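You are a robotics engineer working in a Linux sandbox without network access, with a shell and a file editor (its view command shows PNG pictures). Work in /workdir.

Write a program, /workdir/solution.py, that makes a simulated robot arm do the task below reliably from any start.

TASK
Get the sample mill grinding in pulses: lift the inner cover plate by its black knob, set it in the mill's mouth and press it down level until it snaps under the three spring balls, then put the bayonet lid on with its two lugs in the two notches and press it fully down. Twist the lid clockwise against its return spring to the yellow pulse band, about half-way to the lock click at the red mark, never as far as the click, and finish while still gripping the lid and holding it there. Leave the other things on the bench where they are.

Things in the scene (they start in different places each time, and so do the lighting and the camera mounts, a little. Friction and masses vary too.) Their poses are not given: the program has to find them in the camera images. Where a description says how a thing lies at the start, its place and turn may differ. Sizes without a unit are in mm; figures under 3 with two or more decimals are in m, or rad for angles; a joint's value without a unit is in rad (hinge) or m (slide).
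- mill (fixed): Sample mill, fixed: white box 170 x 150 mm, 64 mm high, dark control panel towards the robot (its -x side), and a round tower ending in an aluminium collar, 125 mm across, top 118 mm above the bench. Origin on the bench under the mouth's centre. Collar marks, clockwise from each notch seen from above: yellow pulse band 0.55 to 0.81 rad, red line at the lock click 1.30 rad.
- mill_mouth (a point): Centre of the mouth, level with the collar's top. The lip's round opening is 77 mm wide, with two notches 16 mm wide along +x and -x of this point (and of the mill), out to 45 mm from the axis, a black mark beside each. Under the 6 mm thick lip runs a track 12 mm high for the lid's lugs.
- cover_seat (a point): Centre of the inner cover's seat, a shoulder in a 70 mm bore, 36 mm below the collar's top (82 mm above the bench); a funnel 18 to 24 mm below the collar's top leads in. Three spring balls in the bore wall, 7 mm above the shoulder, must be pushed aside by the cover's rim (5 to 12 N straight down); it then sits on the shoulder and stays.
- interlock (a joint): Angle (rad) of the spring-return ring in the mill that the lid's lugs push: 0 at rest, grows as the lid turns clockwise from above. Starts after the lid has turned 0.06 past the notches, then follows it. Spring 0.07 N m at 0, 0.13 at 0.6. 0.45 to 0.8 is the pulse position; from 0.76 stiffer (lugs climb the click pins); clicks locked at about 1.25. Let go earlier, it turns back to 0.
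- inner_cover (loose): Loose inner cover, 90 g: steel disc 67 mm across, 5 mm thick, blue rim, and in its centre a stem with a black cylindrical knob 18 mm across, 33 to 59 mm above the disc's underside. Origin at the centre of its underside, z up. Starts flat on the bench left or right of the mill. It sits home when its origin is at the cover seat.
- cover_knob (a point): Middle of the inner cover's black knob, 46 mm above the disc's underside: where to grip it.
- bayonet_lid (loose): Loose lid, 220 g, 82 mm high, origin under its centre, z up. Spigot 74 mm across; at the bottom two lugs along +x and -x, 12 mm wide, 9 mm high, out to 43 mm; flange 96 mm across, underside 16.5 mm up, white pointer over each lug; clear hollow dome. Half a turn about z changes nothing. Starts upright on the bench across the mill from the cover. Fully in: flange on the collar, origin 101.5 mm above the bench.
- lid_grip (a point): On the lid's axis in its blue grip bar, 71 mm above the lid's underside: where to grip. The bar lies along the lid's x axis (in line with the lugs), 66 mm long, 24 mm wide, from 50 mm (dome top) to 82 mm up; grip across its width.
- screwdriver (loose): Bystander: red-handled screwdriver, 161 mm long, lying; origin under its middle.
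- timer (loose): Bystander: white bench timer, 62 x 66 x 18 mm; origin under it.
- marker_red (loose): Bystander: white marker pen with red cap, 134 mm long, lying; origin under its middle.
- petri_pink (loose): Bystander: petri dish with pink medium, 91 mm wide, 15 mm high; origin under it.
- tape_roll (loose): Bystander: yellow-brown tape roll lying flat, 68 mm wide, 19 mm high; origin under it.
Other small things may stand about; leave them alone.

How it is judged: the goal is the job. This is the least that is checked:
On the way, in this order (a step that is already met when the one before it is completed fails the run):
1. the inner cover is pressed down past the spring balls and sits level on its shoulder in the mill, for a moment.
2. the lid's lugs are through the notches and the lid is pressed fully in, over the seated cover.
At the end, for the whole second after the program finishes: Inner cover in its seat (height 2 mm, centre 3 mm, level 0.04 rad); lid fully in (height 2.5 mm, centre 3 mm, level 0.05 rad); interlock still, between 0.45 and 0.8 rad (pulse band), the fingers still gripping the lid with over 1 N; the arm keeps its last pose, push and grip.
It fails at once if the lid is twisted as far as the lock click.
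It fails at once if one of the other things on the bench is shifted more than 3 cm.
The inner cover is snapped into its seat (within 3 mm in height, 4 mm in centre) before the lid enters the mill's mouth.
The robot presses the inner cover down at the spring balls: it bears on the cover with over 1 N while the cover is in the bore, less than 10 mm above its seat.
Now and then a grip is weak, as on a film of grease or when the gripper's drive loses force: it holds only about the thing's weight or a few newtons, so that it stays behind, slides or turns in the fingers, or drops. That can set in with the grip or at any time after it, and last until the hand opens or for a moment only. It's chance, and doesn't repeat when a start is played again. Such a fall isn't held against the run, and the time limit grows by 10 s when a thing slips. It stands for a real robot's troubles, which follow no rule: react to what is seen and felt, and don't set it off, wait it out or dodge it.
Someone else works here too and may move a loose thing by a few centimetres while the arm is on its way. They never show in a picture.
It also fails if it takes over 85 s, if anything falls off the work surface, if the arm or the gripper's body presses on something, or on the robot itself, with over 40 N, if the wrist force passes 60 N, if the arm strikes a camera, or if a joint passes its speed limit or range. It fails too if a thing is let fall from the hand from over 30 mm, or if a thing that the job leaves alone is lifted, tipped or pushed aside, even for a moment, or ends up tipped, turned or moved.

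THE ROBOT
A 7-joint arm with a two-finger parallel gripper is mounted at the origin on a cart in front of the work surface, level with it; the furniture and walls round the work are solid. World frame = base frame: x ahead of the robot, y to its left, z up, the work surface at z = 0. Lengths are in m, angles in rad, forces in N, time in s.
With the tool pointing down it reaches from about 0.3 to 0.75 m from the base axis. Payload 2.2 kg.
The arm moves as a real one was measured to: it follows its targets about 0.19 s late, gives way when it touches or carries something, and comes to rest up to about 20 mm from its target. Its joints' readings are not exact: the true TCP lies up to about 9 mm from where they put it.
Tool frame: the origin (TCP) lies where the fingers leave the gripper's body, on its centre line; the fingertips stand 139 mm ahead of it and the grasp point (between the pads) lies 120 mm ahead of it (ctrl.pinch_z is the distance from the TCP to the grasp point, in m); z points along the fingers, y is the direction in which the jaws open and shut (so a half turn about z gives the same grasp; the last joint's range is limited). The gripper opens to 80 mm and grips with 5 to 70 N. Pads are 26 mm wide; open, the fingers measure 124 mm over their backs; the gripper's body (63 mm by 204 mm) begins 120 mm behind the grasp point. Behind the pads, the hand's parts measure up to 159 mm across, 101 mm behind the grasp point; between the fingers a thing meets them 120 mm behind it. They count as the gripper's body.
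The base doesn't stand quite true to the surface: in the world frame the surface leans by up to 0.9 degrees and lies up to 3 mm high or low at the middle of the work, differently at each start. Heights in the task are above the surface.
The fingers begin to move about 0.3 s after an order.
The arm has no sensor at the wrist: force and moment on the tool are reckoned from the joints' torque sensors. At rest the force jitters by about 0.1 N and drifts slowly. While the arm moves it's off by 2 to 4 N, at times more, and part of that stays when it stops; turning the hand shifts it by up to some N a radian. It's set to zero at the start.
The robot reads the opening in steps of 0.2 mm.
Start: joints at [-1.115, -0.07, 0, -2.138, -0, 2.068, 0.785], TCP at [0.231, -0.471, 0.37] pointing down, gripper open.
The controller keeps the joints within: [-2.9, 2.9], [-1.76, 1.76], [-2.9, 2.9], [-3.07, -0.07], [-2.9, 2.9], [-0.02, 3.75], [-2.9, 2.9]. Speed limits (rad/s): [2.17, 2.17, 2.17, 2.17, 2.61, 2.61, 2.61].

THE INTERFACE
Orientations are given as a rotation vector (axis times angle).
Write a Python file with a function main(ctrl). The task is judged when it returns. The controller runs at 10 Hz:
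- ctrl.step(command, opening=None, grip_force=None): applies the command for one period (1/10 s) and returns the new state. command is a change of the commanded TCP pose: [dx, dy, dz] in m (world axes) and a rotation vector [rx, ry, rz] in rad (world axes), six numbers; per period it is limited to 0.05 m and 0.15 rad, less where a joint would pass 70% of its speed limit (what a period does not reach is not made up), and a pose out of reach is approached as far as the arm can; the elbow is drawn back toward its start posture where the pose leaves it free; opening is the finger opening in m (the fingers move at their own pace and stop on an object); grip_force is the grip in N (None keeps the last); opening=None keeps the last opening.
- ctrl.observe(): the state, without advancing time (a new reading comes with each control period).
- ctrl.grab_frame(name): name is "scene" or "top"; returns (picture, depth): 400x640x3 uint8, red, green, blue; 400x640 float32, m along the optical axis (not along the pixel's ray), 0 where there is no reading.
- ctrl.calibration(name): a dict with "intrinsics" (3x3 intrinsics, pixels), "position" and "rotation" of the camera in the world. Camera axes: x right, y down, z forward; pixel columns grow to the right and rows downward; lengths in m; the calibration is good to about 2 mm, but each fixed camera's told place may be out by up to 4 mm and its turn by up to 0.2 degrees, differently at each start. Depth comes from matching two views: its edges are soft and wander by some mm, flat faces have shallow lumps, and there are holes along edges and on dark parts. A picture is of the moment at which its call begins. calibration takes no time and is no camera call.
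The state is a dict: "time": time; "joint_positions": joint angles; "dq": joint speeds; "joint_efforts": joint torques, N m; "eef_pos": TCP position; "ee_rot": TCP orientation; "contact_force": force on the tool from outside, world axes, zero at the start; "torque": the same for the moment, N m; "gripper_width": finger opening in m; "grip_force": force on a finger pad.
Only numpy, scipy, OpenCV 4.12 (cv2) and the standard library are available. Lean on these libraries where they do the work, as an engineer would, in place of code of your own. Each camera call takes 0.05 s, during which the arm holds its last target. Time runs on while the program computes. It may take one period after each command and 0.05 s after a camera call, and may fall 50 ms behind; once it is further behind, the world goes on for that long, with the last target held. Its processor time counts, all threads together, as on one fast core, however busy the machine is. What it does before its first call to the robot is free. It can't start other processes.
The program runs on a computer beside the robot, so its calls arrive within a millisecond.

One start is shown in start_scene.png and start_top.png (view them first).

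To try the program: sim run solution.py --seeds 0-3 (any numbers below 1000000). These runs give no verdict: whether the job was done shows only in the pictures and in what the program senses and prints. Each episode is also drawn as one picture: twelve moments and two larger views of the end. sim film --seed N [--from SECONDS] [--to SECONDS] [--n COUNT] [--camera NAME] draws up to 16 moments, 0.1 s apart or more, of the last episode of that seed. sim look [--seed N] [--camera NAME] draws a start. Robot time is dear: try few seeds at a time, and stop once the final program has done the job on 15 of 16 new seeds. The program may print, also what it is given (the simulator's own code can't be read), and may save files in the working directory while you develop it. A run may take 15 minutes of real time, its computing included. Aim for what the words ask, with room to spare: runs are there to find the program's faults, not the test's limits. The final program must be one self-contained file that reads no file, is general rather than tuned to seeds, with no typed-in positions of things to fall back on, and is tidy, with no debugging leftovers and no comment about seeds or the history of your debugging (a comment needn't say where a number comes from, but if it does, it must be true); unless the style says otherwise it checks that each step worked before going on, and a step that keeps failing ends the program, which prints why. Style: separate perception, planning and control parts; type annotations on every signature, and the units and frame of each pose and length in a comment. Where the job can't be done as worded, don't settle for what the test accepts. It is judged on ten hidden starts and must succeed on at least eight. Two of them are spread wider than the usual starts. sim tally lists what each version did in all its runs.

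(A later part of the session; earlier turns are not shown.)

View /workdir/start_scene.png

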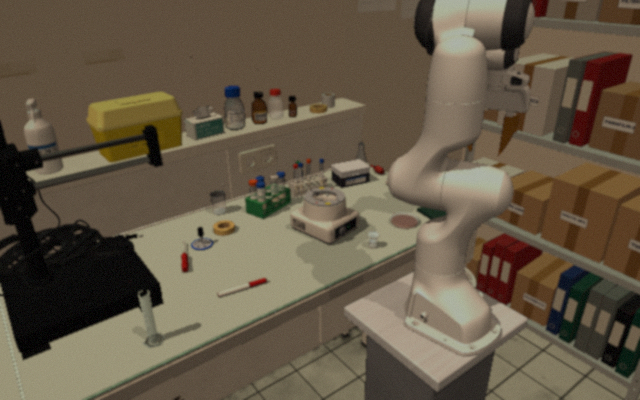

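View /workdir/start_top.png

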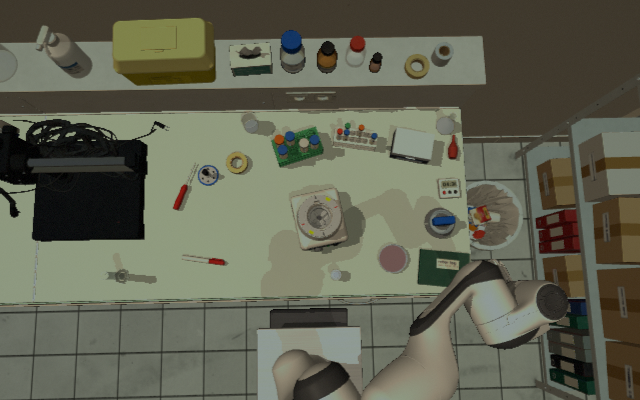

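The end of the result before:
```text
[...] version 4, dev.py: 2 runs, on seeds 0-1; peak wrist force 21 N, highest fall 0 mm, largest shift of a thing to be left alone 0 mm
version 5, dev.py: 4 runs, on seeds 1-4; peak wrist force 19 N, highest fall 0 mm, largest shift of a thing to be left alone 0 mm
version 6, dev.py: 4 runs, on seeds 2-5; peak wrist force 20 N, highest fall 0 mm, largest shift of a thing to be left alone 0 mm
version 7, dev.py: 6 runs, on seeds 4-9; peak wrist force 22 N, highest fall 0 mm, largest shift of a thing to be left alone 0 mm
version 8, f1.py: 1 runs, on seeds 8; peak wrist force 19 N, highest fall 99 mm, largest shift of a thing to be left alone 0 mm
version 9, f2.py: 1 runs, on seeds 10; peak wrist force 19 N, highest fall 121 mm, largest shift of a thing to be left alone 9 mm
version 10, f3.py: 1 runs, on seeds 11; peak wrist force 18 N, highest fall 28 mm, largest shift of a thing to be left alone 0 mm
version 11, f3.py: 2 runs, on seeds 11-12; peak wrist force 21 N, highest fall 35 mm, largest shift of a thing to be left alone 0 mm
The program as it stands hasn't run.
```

```bash
cd /workdir && sed -n 690,700p solution.py; echo ......; sed -n 994,1114p solution.py
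```

```text
        if self.held is not None and self.width < 0.35 * self.held.grip_width:
            lost, self.held = self.held, None
            raise Mishap(f"the {lost.name} has slipped out of the fingers")

    def tick(self, goal: Pose | None = None, push: float | None = None, yielding: bool = False) -> None:
        """Run one period towards goal (default: the last one).

        With push (N, downwards) given, the height is not corrected: the arm leans on what is under
        it.  If yielding, neither is the sideways position, so that a bore can guide the hand.
        """
        self.goal = goal or self.goal
......
        return landed

    def enter_with_cover(self) -> None:
        """From over the mill, line the held cover up by sight and bring it down into the mouth."""
        arm, eyes = self.arm, self.eyes
        arm.move(replace(arm.goal.at_height(COLLAR_Z + 0.018 + self.hang), yaw=self.mill.yaw), 0.04)
        arm.settle(0.002, 4)
        for _ in range(3):
            offset = eyes.off_axis(eyes.side_view(), COVER, self.part_height, self.mill.yaw)
            if offset is None:
                raise Mishap("the inner cover is not seen in the hand")
            over = Pose(arm.pose.position - offset, self.mill.yaw).at_height(COLLAR_Z + 0.007 + self.hang)
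            if arm.goal.z < over.z:
                arm.move(arm.goal.at_height(over.z), 0.03)
            arm.move(over, 0.03)
            arm.settle(0.0015, 5)
            if not self.lands_on_collar():
                return
        raise Mishap("the cover does not go into the mouth")

    def press_cover(self, hang: float) -> float | None:
        """Press the cover down with well over what the spring balls take, the hand's height reading
        being hang (m) above it.  Returns how far (m) it stopped above its seat; None if it did not."""
        stopped = self.arm.lower(SEAT_Z - 0.008 + hang, 21.0, 0.022, yielding=True)
        self.arm.relax()
        return self.arm.pose.z - hang - SEAT_Z if stopped else None

    def seat_cover(self) -> None:
        arm = self.arm
        place = self.pick(COVER)
        level_in_mouth = (place.distance(self.mill) < 0.008 and place.z < COLLAR_Z - 0.015
                          and not isinstance(place, Leaning))
        shift = 0.0
        if not level_in_mouth:
            shift = self.show_broadside(COVER, 0.018)
            self.enter_with_cover()
        gap = self.press_cover(self.hang)
        self.to_arm[:2] = (arm.pose.position + shift * self.notch_axis - self.mill.position)[:2]
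        arm.set_fingers(MOUTH_OPENING)
        if gap is None or abs(gap) > 0.004:
            print("The cover has slid in the fingers or stopped short: pressing it with the fingertips.")
            gap = self.press_cover(self.to_arm[2] + TIP + 0.005)
            if gap is None or abs(gap) > 0.005:
                raise Mishap("the cover has not snapped into its seat")
        self.to_arm[2] += gap
        arm.move(arm.goal.at_height(EMPTY_CRUISE - 0.01), 0.1)

    def slide_into_notches(self, centre: Pose) -> None:
        """Slide the lid, resting lightly on the collar, about the hand's pose centre until it drops in."""
        arm = self.arm
        level = arm.pose.z
        for pose in sweep_path(centre.at_height(level)):
            arm.tick(pose, push=5.0)
            if arm.pose.z < level - 0.0022:
                arm.goal = replace(pose, position=arm.pose.position)
                return
        raise Mishap("the lid's lugs do not find the notches")

    def press_lid_home(self) -> None:
        arm = self.arm
        stopped = arm.lower(LID_HOME_Z - 0.012 + self.hang, 12.0, 0.02, yielding=True)
        arm.relax()
        seen_z = self.eyes.lid_height()
        felt_home = stopped and abs(self.part_height - LID_HOME_Z) < 0.004
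        if not (felt_home if seen_z is None else seen_z < LID_HOME_Z + (0.009 if felt_home else 0.004)):
            raise Mishap("the lid is not fully in")

    def fit_lid(self) -> None:
        """Seating the cover has shown where the mill's axis is; the lid is brought on to that."""
        arm = self.arm
        self.pick(LID)
        shift = self.show_broadside(LID, 0.012)
        over = self.mill.shifted(self.to_arm - shift * self.notch_axis)
        arm.move(over.at_height(COLLAR_Z + 0.010 + self.hang), 0.03)
        arm.settle(0.0007, 8)
        if self.lands_on_collar() and (self.eyes.lid_height() or COLLAR_Z) > LID_HOME_Z + 0.006:
            self.slide_into_notches(over)
        self.press_lid_home()

    # ---- twisting

    def turn_lid(self, yaw: float) -> None:
        """Turn the hand to yaw (rad), keeping the lid pressed down and letting the mill guide it."""
        arm = self.arm
        for pose in straight_path(arm.goal, replace(arm.goal, yaw=yaw), 0.1, 0.45):
            here = arm.pose.position
            arm.tick(replace(pose, position=here + limit(arm.goal.position - here, 0.001)), 6.0, True)
            if arm.width > LID.grip_width + 0.004 and yaw < arm.pose.yaw:
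                raise Mishap("the lid does not turn with the hand")

    def twist_lid(self) -> None:
        arm = self.arm
        pulse_yaw = self.mill.yaw - np.mean(PULSE_BAND)
        self.turn_lid(pulse_yaw)
        for _ in range(4):
            arm.tick(push=6.0, yielding=True)
        arm.rest(5)
        self.check_grip()
        if arm.grip < 3.0 or arm.width > LID.grip_width + 0.001:   # a bar that lags prises the jaws apart
            raise Mishap("the lid has turned in the fingers")
        if abs(arm.pose.yaw - pulse_yaw) > 0.04:
            raise Mishap("the hand has not reached the pulse band")

    def regrip_lid(self) -> None:
        """Let the lid turn back, take a fresh grip on it and press it home again."""
        arm = self.arm
        self.turn_lid(self.mill.yaw)
        arm.relax()
        arm.set_fingers(0.05)
        self.hang = self.to_arm[2] + LID.grip_height
        arm.move(arm.goal.at_height(LID_HOME_Z + self.hang), 0.03)
        arm.settle(0.0015, 5)
        arm.grasp(LID)
        self.press_lid_home()


def main(ctrl: Any) -> None:
    try:
        Job(ctrl).run()
    except TaskError as error:
        print(f"Giving up: {error}.")
```

```bash
cd /workdir && python3 -m pyflakes solution.py; awk 'length>115' solution.py; sim run solution.py --seeds 100-103
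```

```text
seed 100: ran (57.7 s)
  peaks (forces smoothed over 0.04 s; joint_speed as a share of its limit): {'wrist_N': 19.13, 'joint_speed': 0.4}
  printed:
    While seating the inner cover: the grip on the inner cover is weak.
    The lid is held at the pulse band.
seed 101: ran (48.85 s)
  peaks (forces smoothed over 0.04 s; joint_speed as a share of its limit): {'wrist_N': 20.91, 'joint_speed': 0.39}
  printed:
    While seating the inner cover: the grip on the inner cover is weak.
    The lid is held at the pulse band.
seed 102: ran (53.25 s)
  peaks (forces smoothed over 0.04 s; joint_speed as a share of its limit): {'wrist_N': 20.22, 'joint_speed': 0.38}; upsets: ['inner_cover was moved 26 mm at 2.1 s']
  printed:
    While putting the lid on: the grip on the lid is weak.
    The lid is held at the pulse band.
seed 103: ran (44.75 s)
  peaks (forces smoothed over 0.04 s; joint_speed as a share of its limit): {'wrist_N': 19.3, 'joint_speed': 0.38}; upsets: ['inner_cover was moved 18 mm at 3.1 s']
  printed:
    The lid is held at the pulse band.
seed 100 drawn, picture: /workdir/pics/film_37_100.png
seed 101 drawn, picture: /workdir/pics/film_37_101.png
seed 102 drawn, picture: /workdir/pics/film_37_102.png
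seed 103 drawn, picture: /workdir/pics/film_37_103.png
4 run
```

View /workdir/pics/film_37_100.png

View /workdir/pics/film_37_102.png

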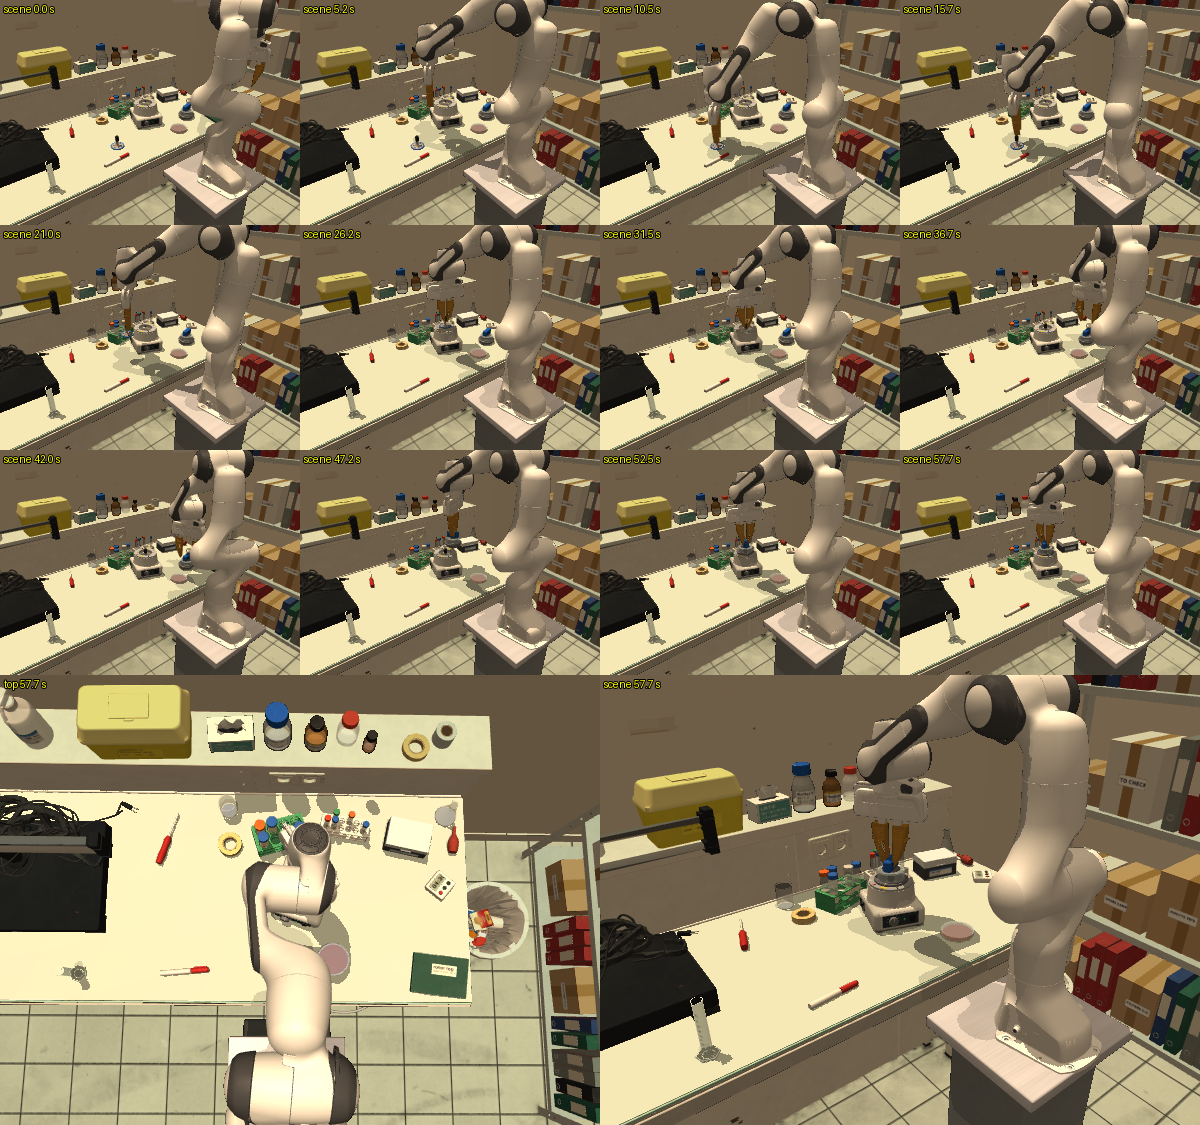

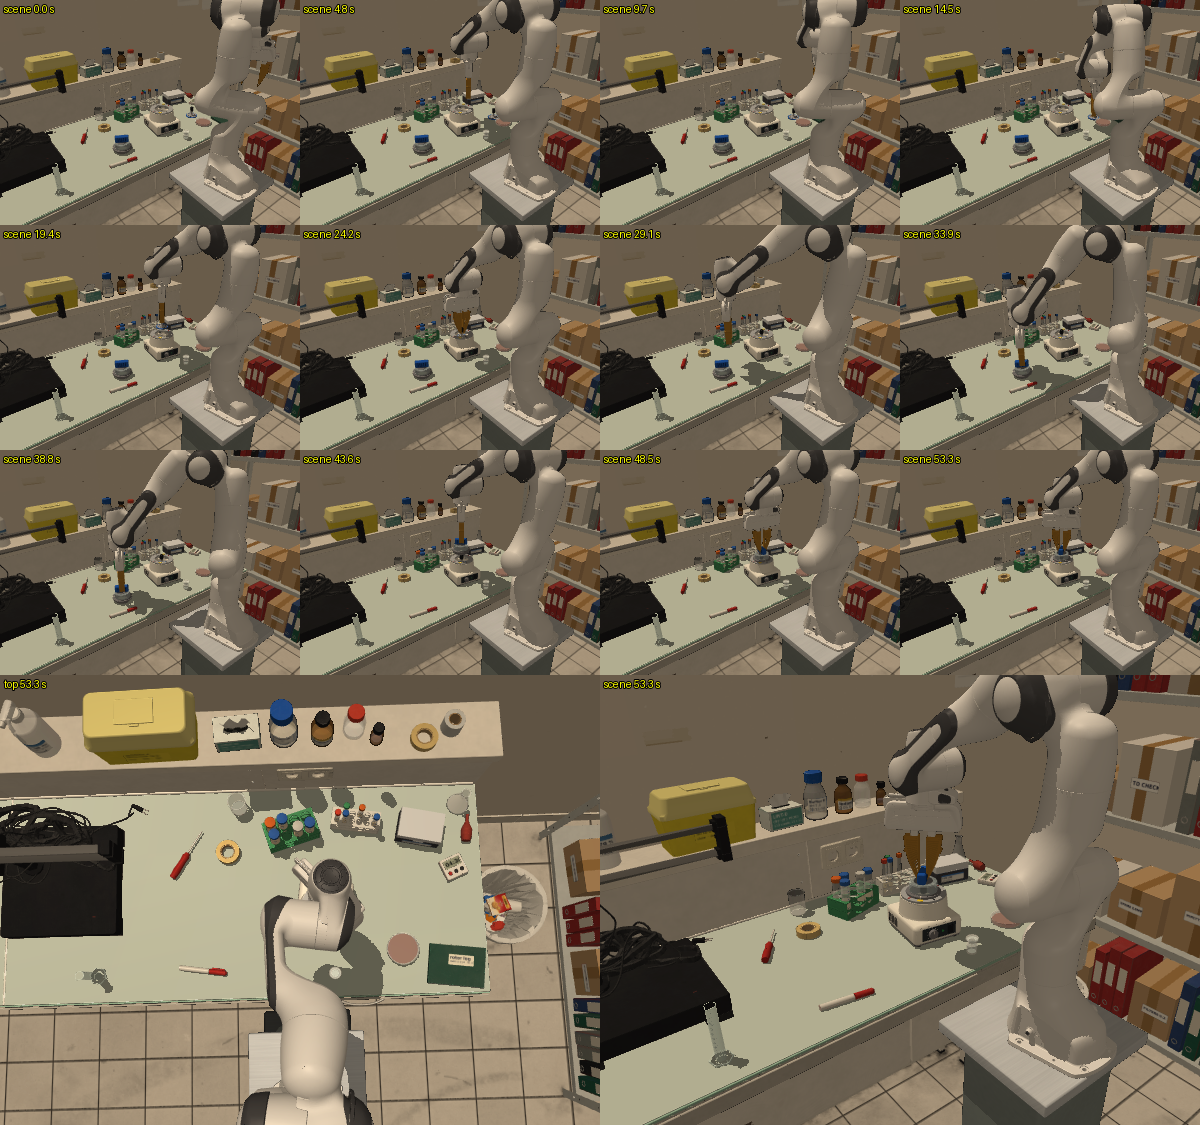

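```bash
cd /workdir && cat solution.py devtail.py > dev.py; sim run dev.py --seeds 101-101 | grep -v drawn
```

```text
seed 101: ran (40.3 s)
  peaks (forces smoothed over 0.04 s; joint_speed as a share of its limit): {'wrist_N': 19.74, 'joint_speed': 0.39}
  printed:
    0.0 find inner cover -> [533.4 -270.3 0.0]@0.000 s0.97 v1.00
    0.0 find lid -> [453.8 234.4 0.0]@0.878 s0.99 v1.00
    0.0 mill [537.2 -78.2 0.0]@0.060 [1.0 6.2 0.0]
    4.0 fingers_across 0.1968 -> -0.0016 s0.99 v1.00
    4.0 sight_fingers -> None [537.0 -79.8 196.8]@0.915 [0.1 0.2 -0.0] 0.0501
    6.4 still_there inner cover [533.4 -270.3 0.0]@0.000 -> True s0.91 v1.00
    8.9 lower 0.0060 4.0000 -> True [534.0 -270.1 27.1]@0.920 h 0
    9.2 feel_height [533.4 -270.3 0.0]@0.000 -> None [535.1 -270.7 28.2]@0.920 [0.1 0.2 4.2] 0.0501
    9.2 lower 0.0582 5.0000 -> False [535.1 -270.7 28.2]@0.920 h 0
    11.2 grasp inner cover -> None 0.0146 50.0001 [533.2 -269.9 50.7]@0.919
    13.9 off_axis inner cover 0.1565 -> [-5.1 2.0 0.0] s0.97 v1.00
    13.9 fingers_across 0.2072 -> -0.0013 s0.97 v1.00
    13.9 show_broadside inner cover 0.0180 -> -0.0003 [536.7 -79.5 207.2]@0.917 [0.1 0.2 4.2] 0.0146
    15.6 off_axis inner cover 0.1361 -> [-0.7 -0.8 0.0] s0.96 v1.00
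    17.9 lower 0.1597 5.0000 -> False [537.8 -78.4 159.4]@0.059 h 0.1087
    20.4 lower 0.1247 21.0000 -> True [538.1 -78.6 132.0]@0.061 h 0.0814
    21.9 seat_cover -> None [540.2 -80.2 180.0]@0.061 [1.2 -0.5 4.2] 0.0341
    24.5 still_there lid [453.8 234.4 0.0]@0.878 -> True s0.94 v0.99
    26.0 lower 0.0882 5.0000 -> False [455.1 233.7 84.5]@0.878 h 0
    28.0 grasp lid -> None 0.0219 49.9557 [456.0 233.1 80.5]@0.879
    31.2 off_axis lid 0.1560 -> [-0.4 3.5 0.0] s0.95 v1.00
    31.2 fingers_across 0.2366 -> -0.0004 s0.95 v1.00
    31.2 show_broadside lid 0.0120 -> 0.0030 [537.6 -77.7 236.6]@0.922 [1.2 -0.5 4.2] 0.0219
    35.0 lower 0.1895 5.0000 -> False [534.9 -78.8 188.4]@0.059 h 0.1079
    36.0 lower 0.1700 12.0000 -> True [535.0 -78.5 181.3]@0.059 h 0.1008
    36.4 off_axis lid 0.1015 -> [3.7 -4.1 0.0] s0.94 v1.00
    36.4 lid_height -> 0.1040 s0.94 v1.00
    39.0 twist_lid -> None [535.8 -75.7 181.4]@-0.614 [1.2 -0.5 4.2] 0.0219
    The lid is held at the pulse band.
    data/r9595.pkl
1 run
```

```bash
cd /workdir && sim run solution.py --seeds 104-107
```

```text
seed 104: ran (46.75 s)
  peaks (forces smoothed over 0.04 s; joint_speed as a share of its limit): {'wrist_N': 19.66, 'joint_speed': 0.4}
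  printed:
    The lid is held at the pulse band.
seed 105: ran (50.5 s)
  peaks (forces smoothed over 0.04 s; joint_speed as a share of its limit): {'wrist_N': 19.32, 'joint_speed': 0.52}; upsets: ['inner_cover was moved 29 mm at 5.2 s']
  printed:
    The lid is held at the pulse band.
seed 106: ran (41.5 s)
  peaks (forces smoothed over 0.04 s; joint_speed as a share of its limit): {'wrist_N': 19.4, 'joint_speed': 0.4}
  printed:
    The lid is held at the pulse band.
seed 107: ran (47.2 s)
  peaks (forces smoothed over 0.04 s; joint_speed as a share of its limit): {'wrist_N': 20.26, 'joint_speed': 0.39}
  printed:
    While putting the lid on: the grip on the lid is weak.
    The lid is held at the pulse band.
seed 104 drawn, picture: /workdir/pics/film_42_104.png
seed 105 drawn, picture: /workdir/pics/film_42_105.png
seed 106 drawn, picture: /workdir/pics/film_42_106.png
seed 107 drawn, picture: /workdir/pics/film_42_107.png
4 run
```

```bash
cd /workdir && sim run solution.py --seeds 108-111
```

```text
seed 108: ran (45.45 s)
  peaks (forces smoothed over 0.04 s; joint_speed as a share of its limit): {'wrist_N': 19.49, 'joint_speed': 0.45}; upsets: ['inner_cover was moved 27 mm at 2.6 s']
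  printed:
    The lid is held at the pulse band.
seed 109: ran (47.23 s, 0.07 s of it while the program computed)
  peaks (forces smoothed over 0.04 s; joint_speed as a share of its limit): {'wrist_N': 18.65, 'joint_speed': 0.4}
  printed:
    The lid is held at the pulse band.
seed 110: ran (46.95 s)
  peaks (forces smoothed over 0.04 s; joint_speed as a share of its limit): {'wrist_N': 19.96, 'joint_speed': 0.57}
  printed:
    The lid is held at the pulse band.
seed 111: ran (40.5 s)
  peaks (forces smoothed over 0.04 s; joint_speed as a share of its limit): {'wrist_N': 18.27, 'joint_speed': 0.58}
  printed:
    The lid is held at the pulse band.
seed 108 drawn, picture: /workdir/pics/film_46_108.png
seed 109 drawn, picture: /workdir/pics/film_46_109.png
seed 110 drawn, picture: /workdir/pics/film_46_110.png
seed 111 drawn, picture: /workdir/pics/film_46_111.png
4 run
```

```bash
cd /workdir && sim run solution.py --seeds 112-115; sim tally | tail -3
```

```text
seed 112: ran (43.3 s)
  peaks (forces smoothed over 0.04 s; joint_speed as a share of its limit): {'wrist_N': 19.91, 'joint_speed': 0.4}
  printed:
    The lid is held at the pulse band.
seed 113: ran (56.8 s)
  peaks (forces smoothed over 0.04 s; joint_speed as a share of its limit): {'wrist_N': 21.19, 'joint_speed': 0.4}
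  printed:
    While seating the inner cover: the grip on the inner cover is weak.
    While seating the inner cover: the inner cover has slipped out of the fingers.
    The lid is held at the pulse band.
seed 114: ran (42.3 s)
  peaks (forces smoothed over 0.04 s; joint_speed as a share of its limit): {'wrist_N': 18.87, 'joint_speed': 0.4}
  printed:
    The lid is held at the pulse band.
seed 115: ran (39.7 s)
  peaks (forces smoothed over 0.04 s; joint_speed as a share of its limit): {'wrist_N': 19.87, 'joint_speed': 0.38}
  printed:
    The lid is held at the pulse band.
seed 112 drawn, picture: /workdir/pics/film_50_112.png
seed 113 drawn, picture: /workdir/pics/film_50_113.png
seed 114 drawn, picture: /workdir/pics/film_50_114.png
seed 115 drawn, picture: /workdir/pics/film_50_115.png
4 run
version 11, f3.py: 2 runs, on seeds 11-12; peak wrist force 21 N, highest fall 35 mm, largest shift of a thing to be left alone 0 mm
version 12, solution.py as it stands: 16 runs, on seeds 100-115; peak wrist force 21 N, highest fall 1 mm, largest shift of a thing to be left alone 0 mm
version 13, dev.py: 1 runs, on seeds 101; peak wrist force 20 N, highest fall 0 mm, largest shift of a thing to be left alone 0 mm
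```

```bash
cd /workdir && python3 -c "
import cv2,glob,numpy as np
t=[]
for s in range(100,116):
    f=[g for g in sorted(glob.glob('pics/film_*_%d.png'%s)) if g.split('_')[1] in('37','42','46','50')][0]
    im=cv2.imread(f)[675:,600:]
    c=cv2.resize(im[130:290,215:375],None,fx=2.4,fy=2.4,interpolation=cv2.INTER_CUBIC)
    cv2.putText(c,str(s),(5,22),0,.7,(0,255,255),2);t.append(c)
cv2.imwrite('pics/ends.png',np.vstack([np.hstack(t[i:i+4]) for i in range(0,16,4)]))"
```

View /workdir/pics/ends.png

View /workdir/pics/film_50_113.png

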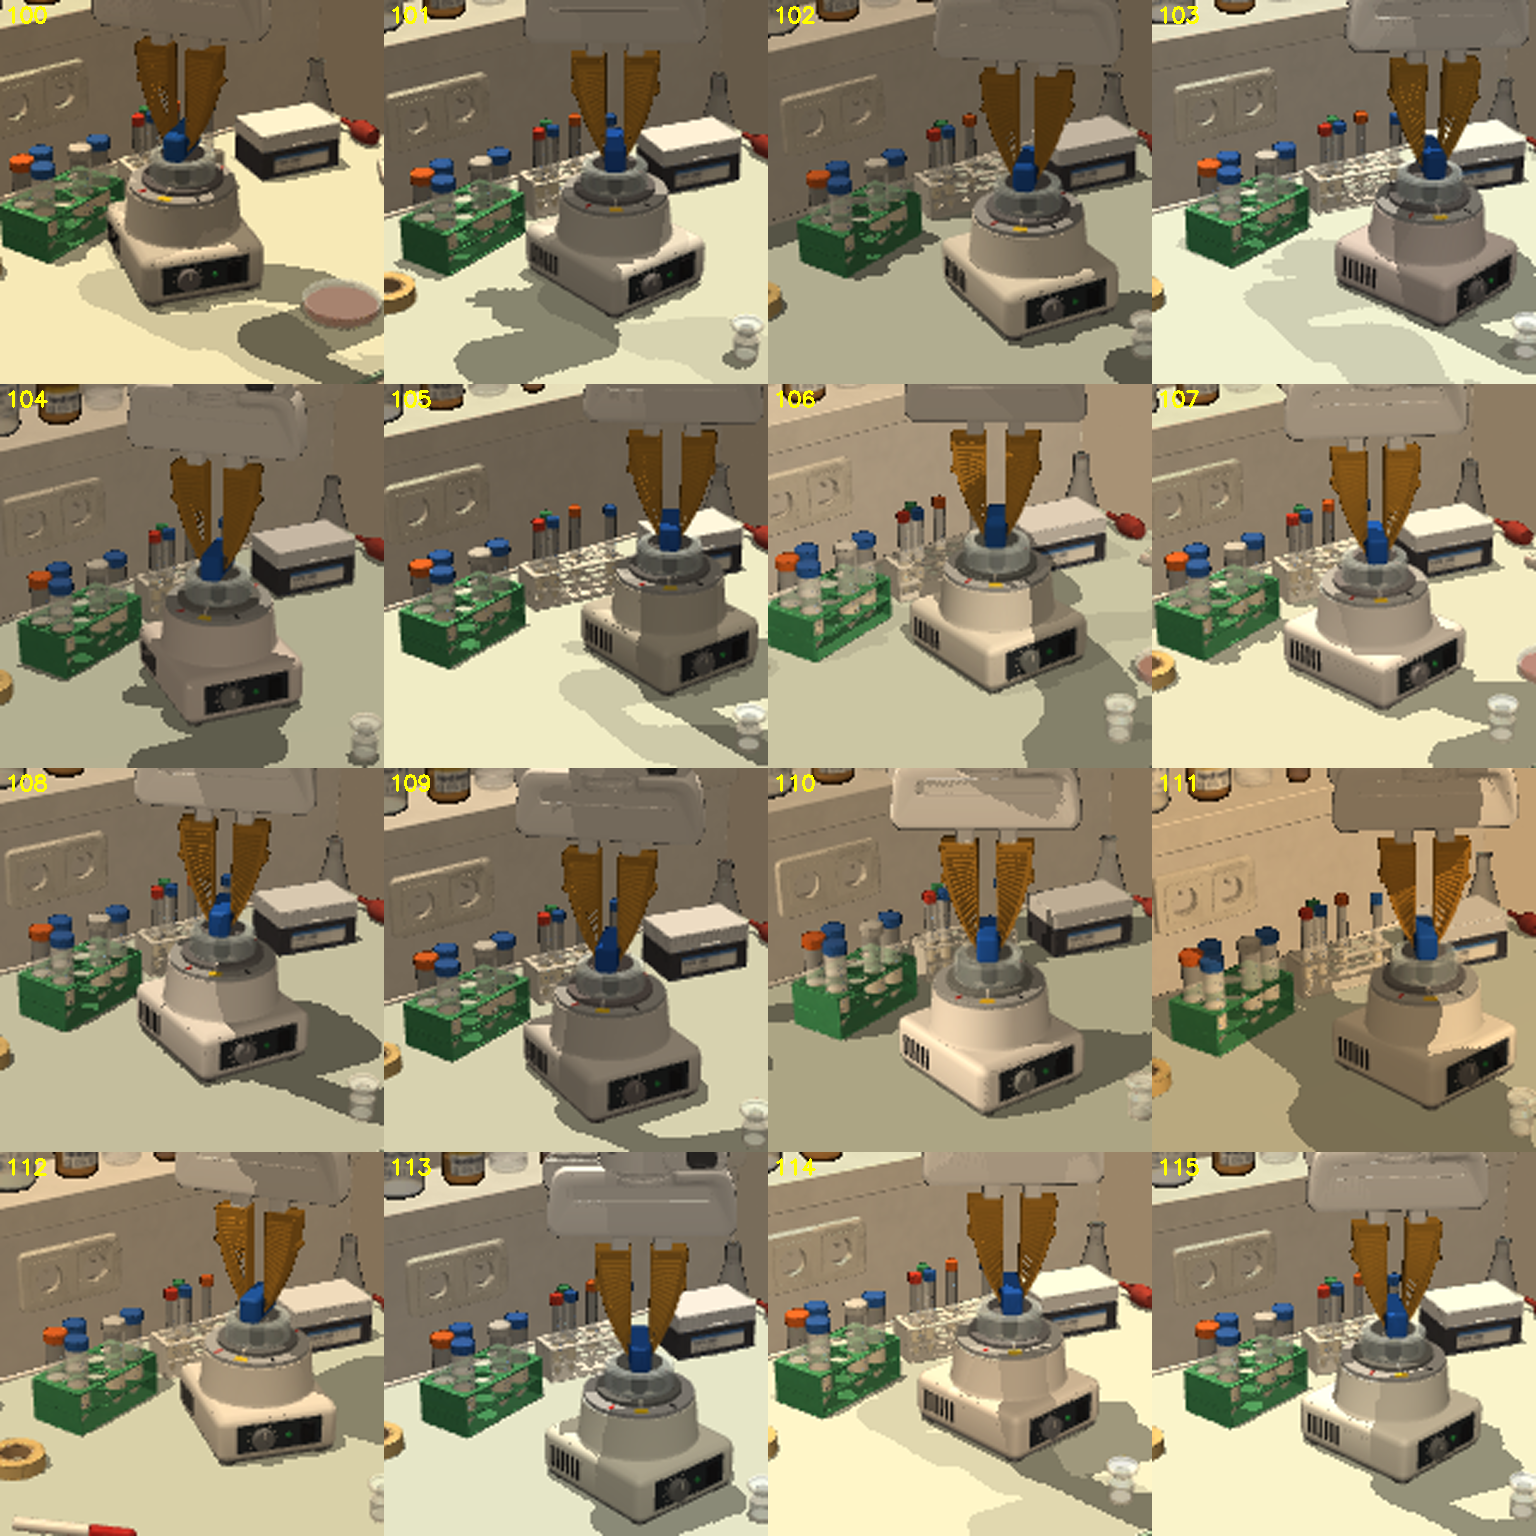

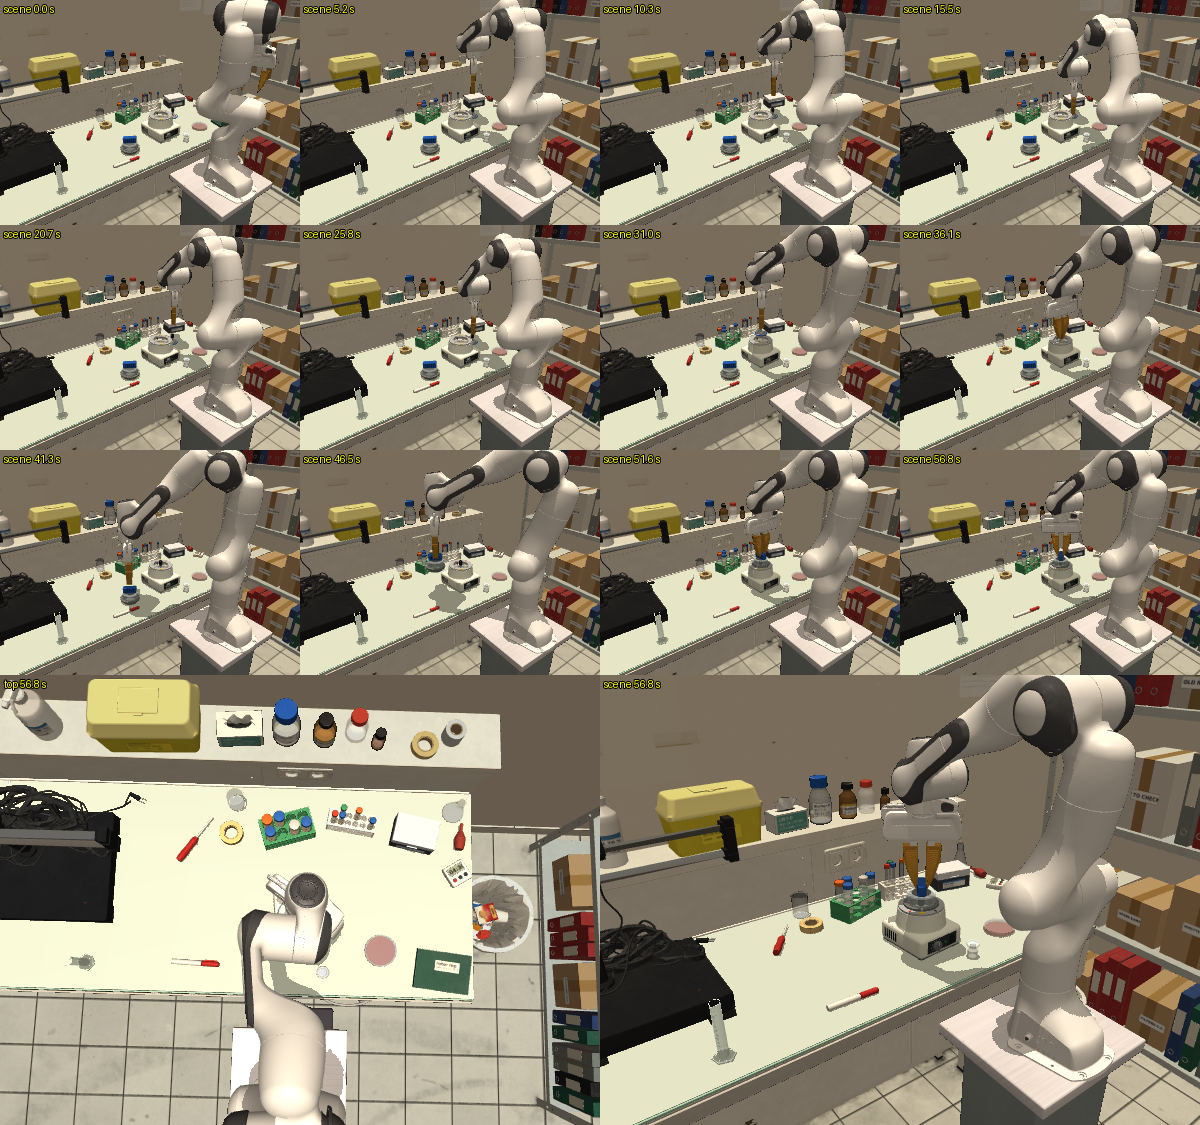

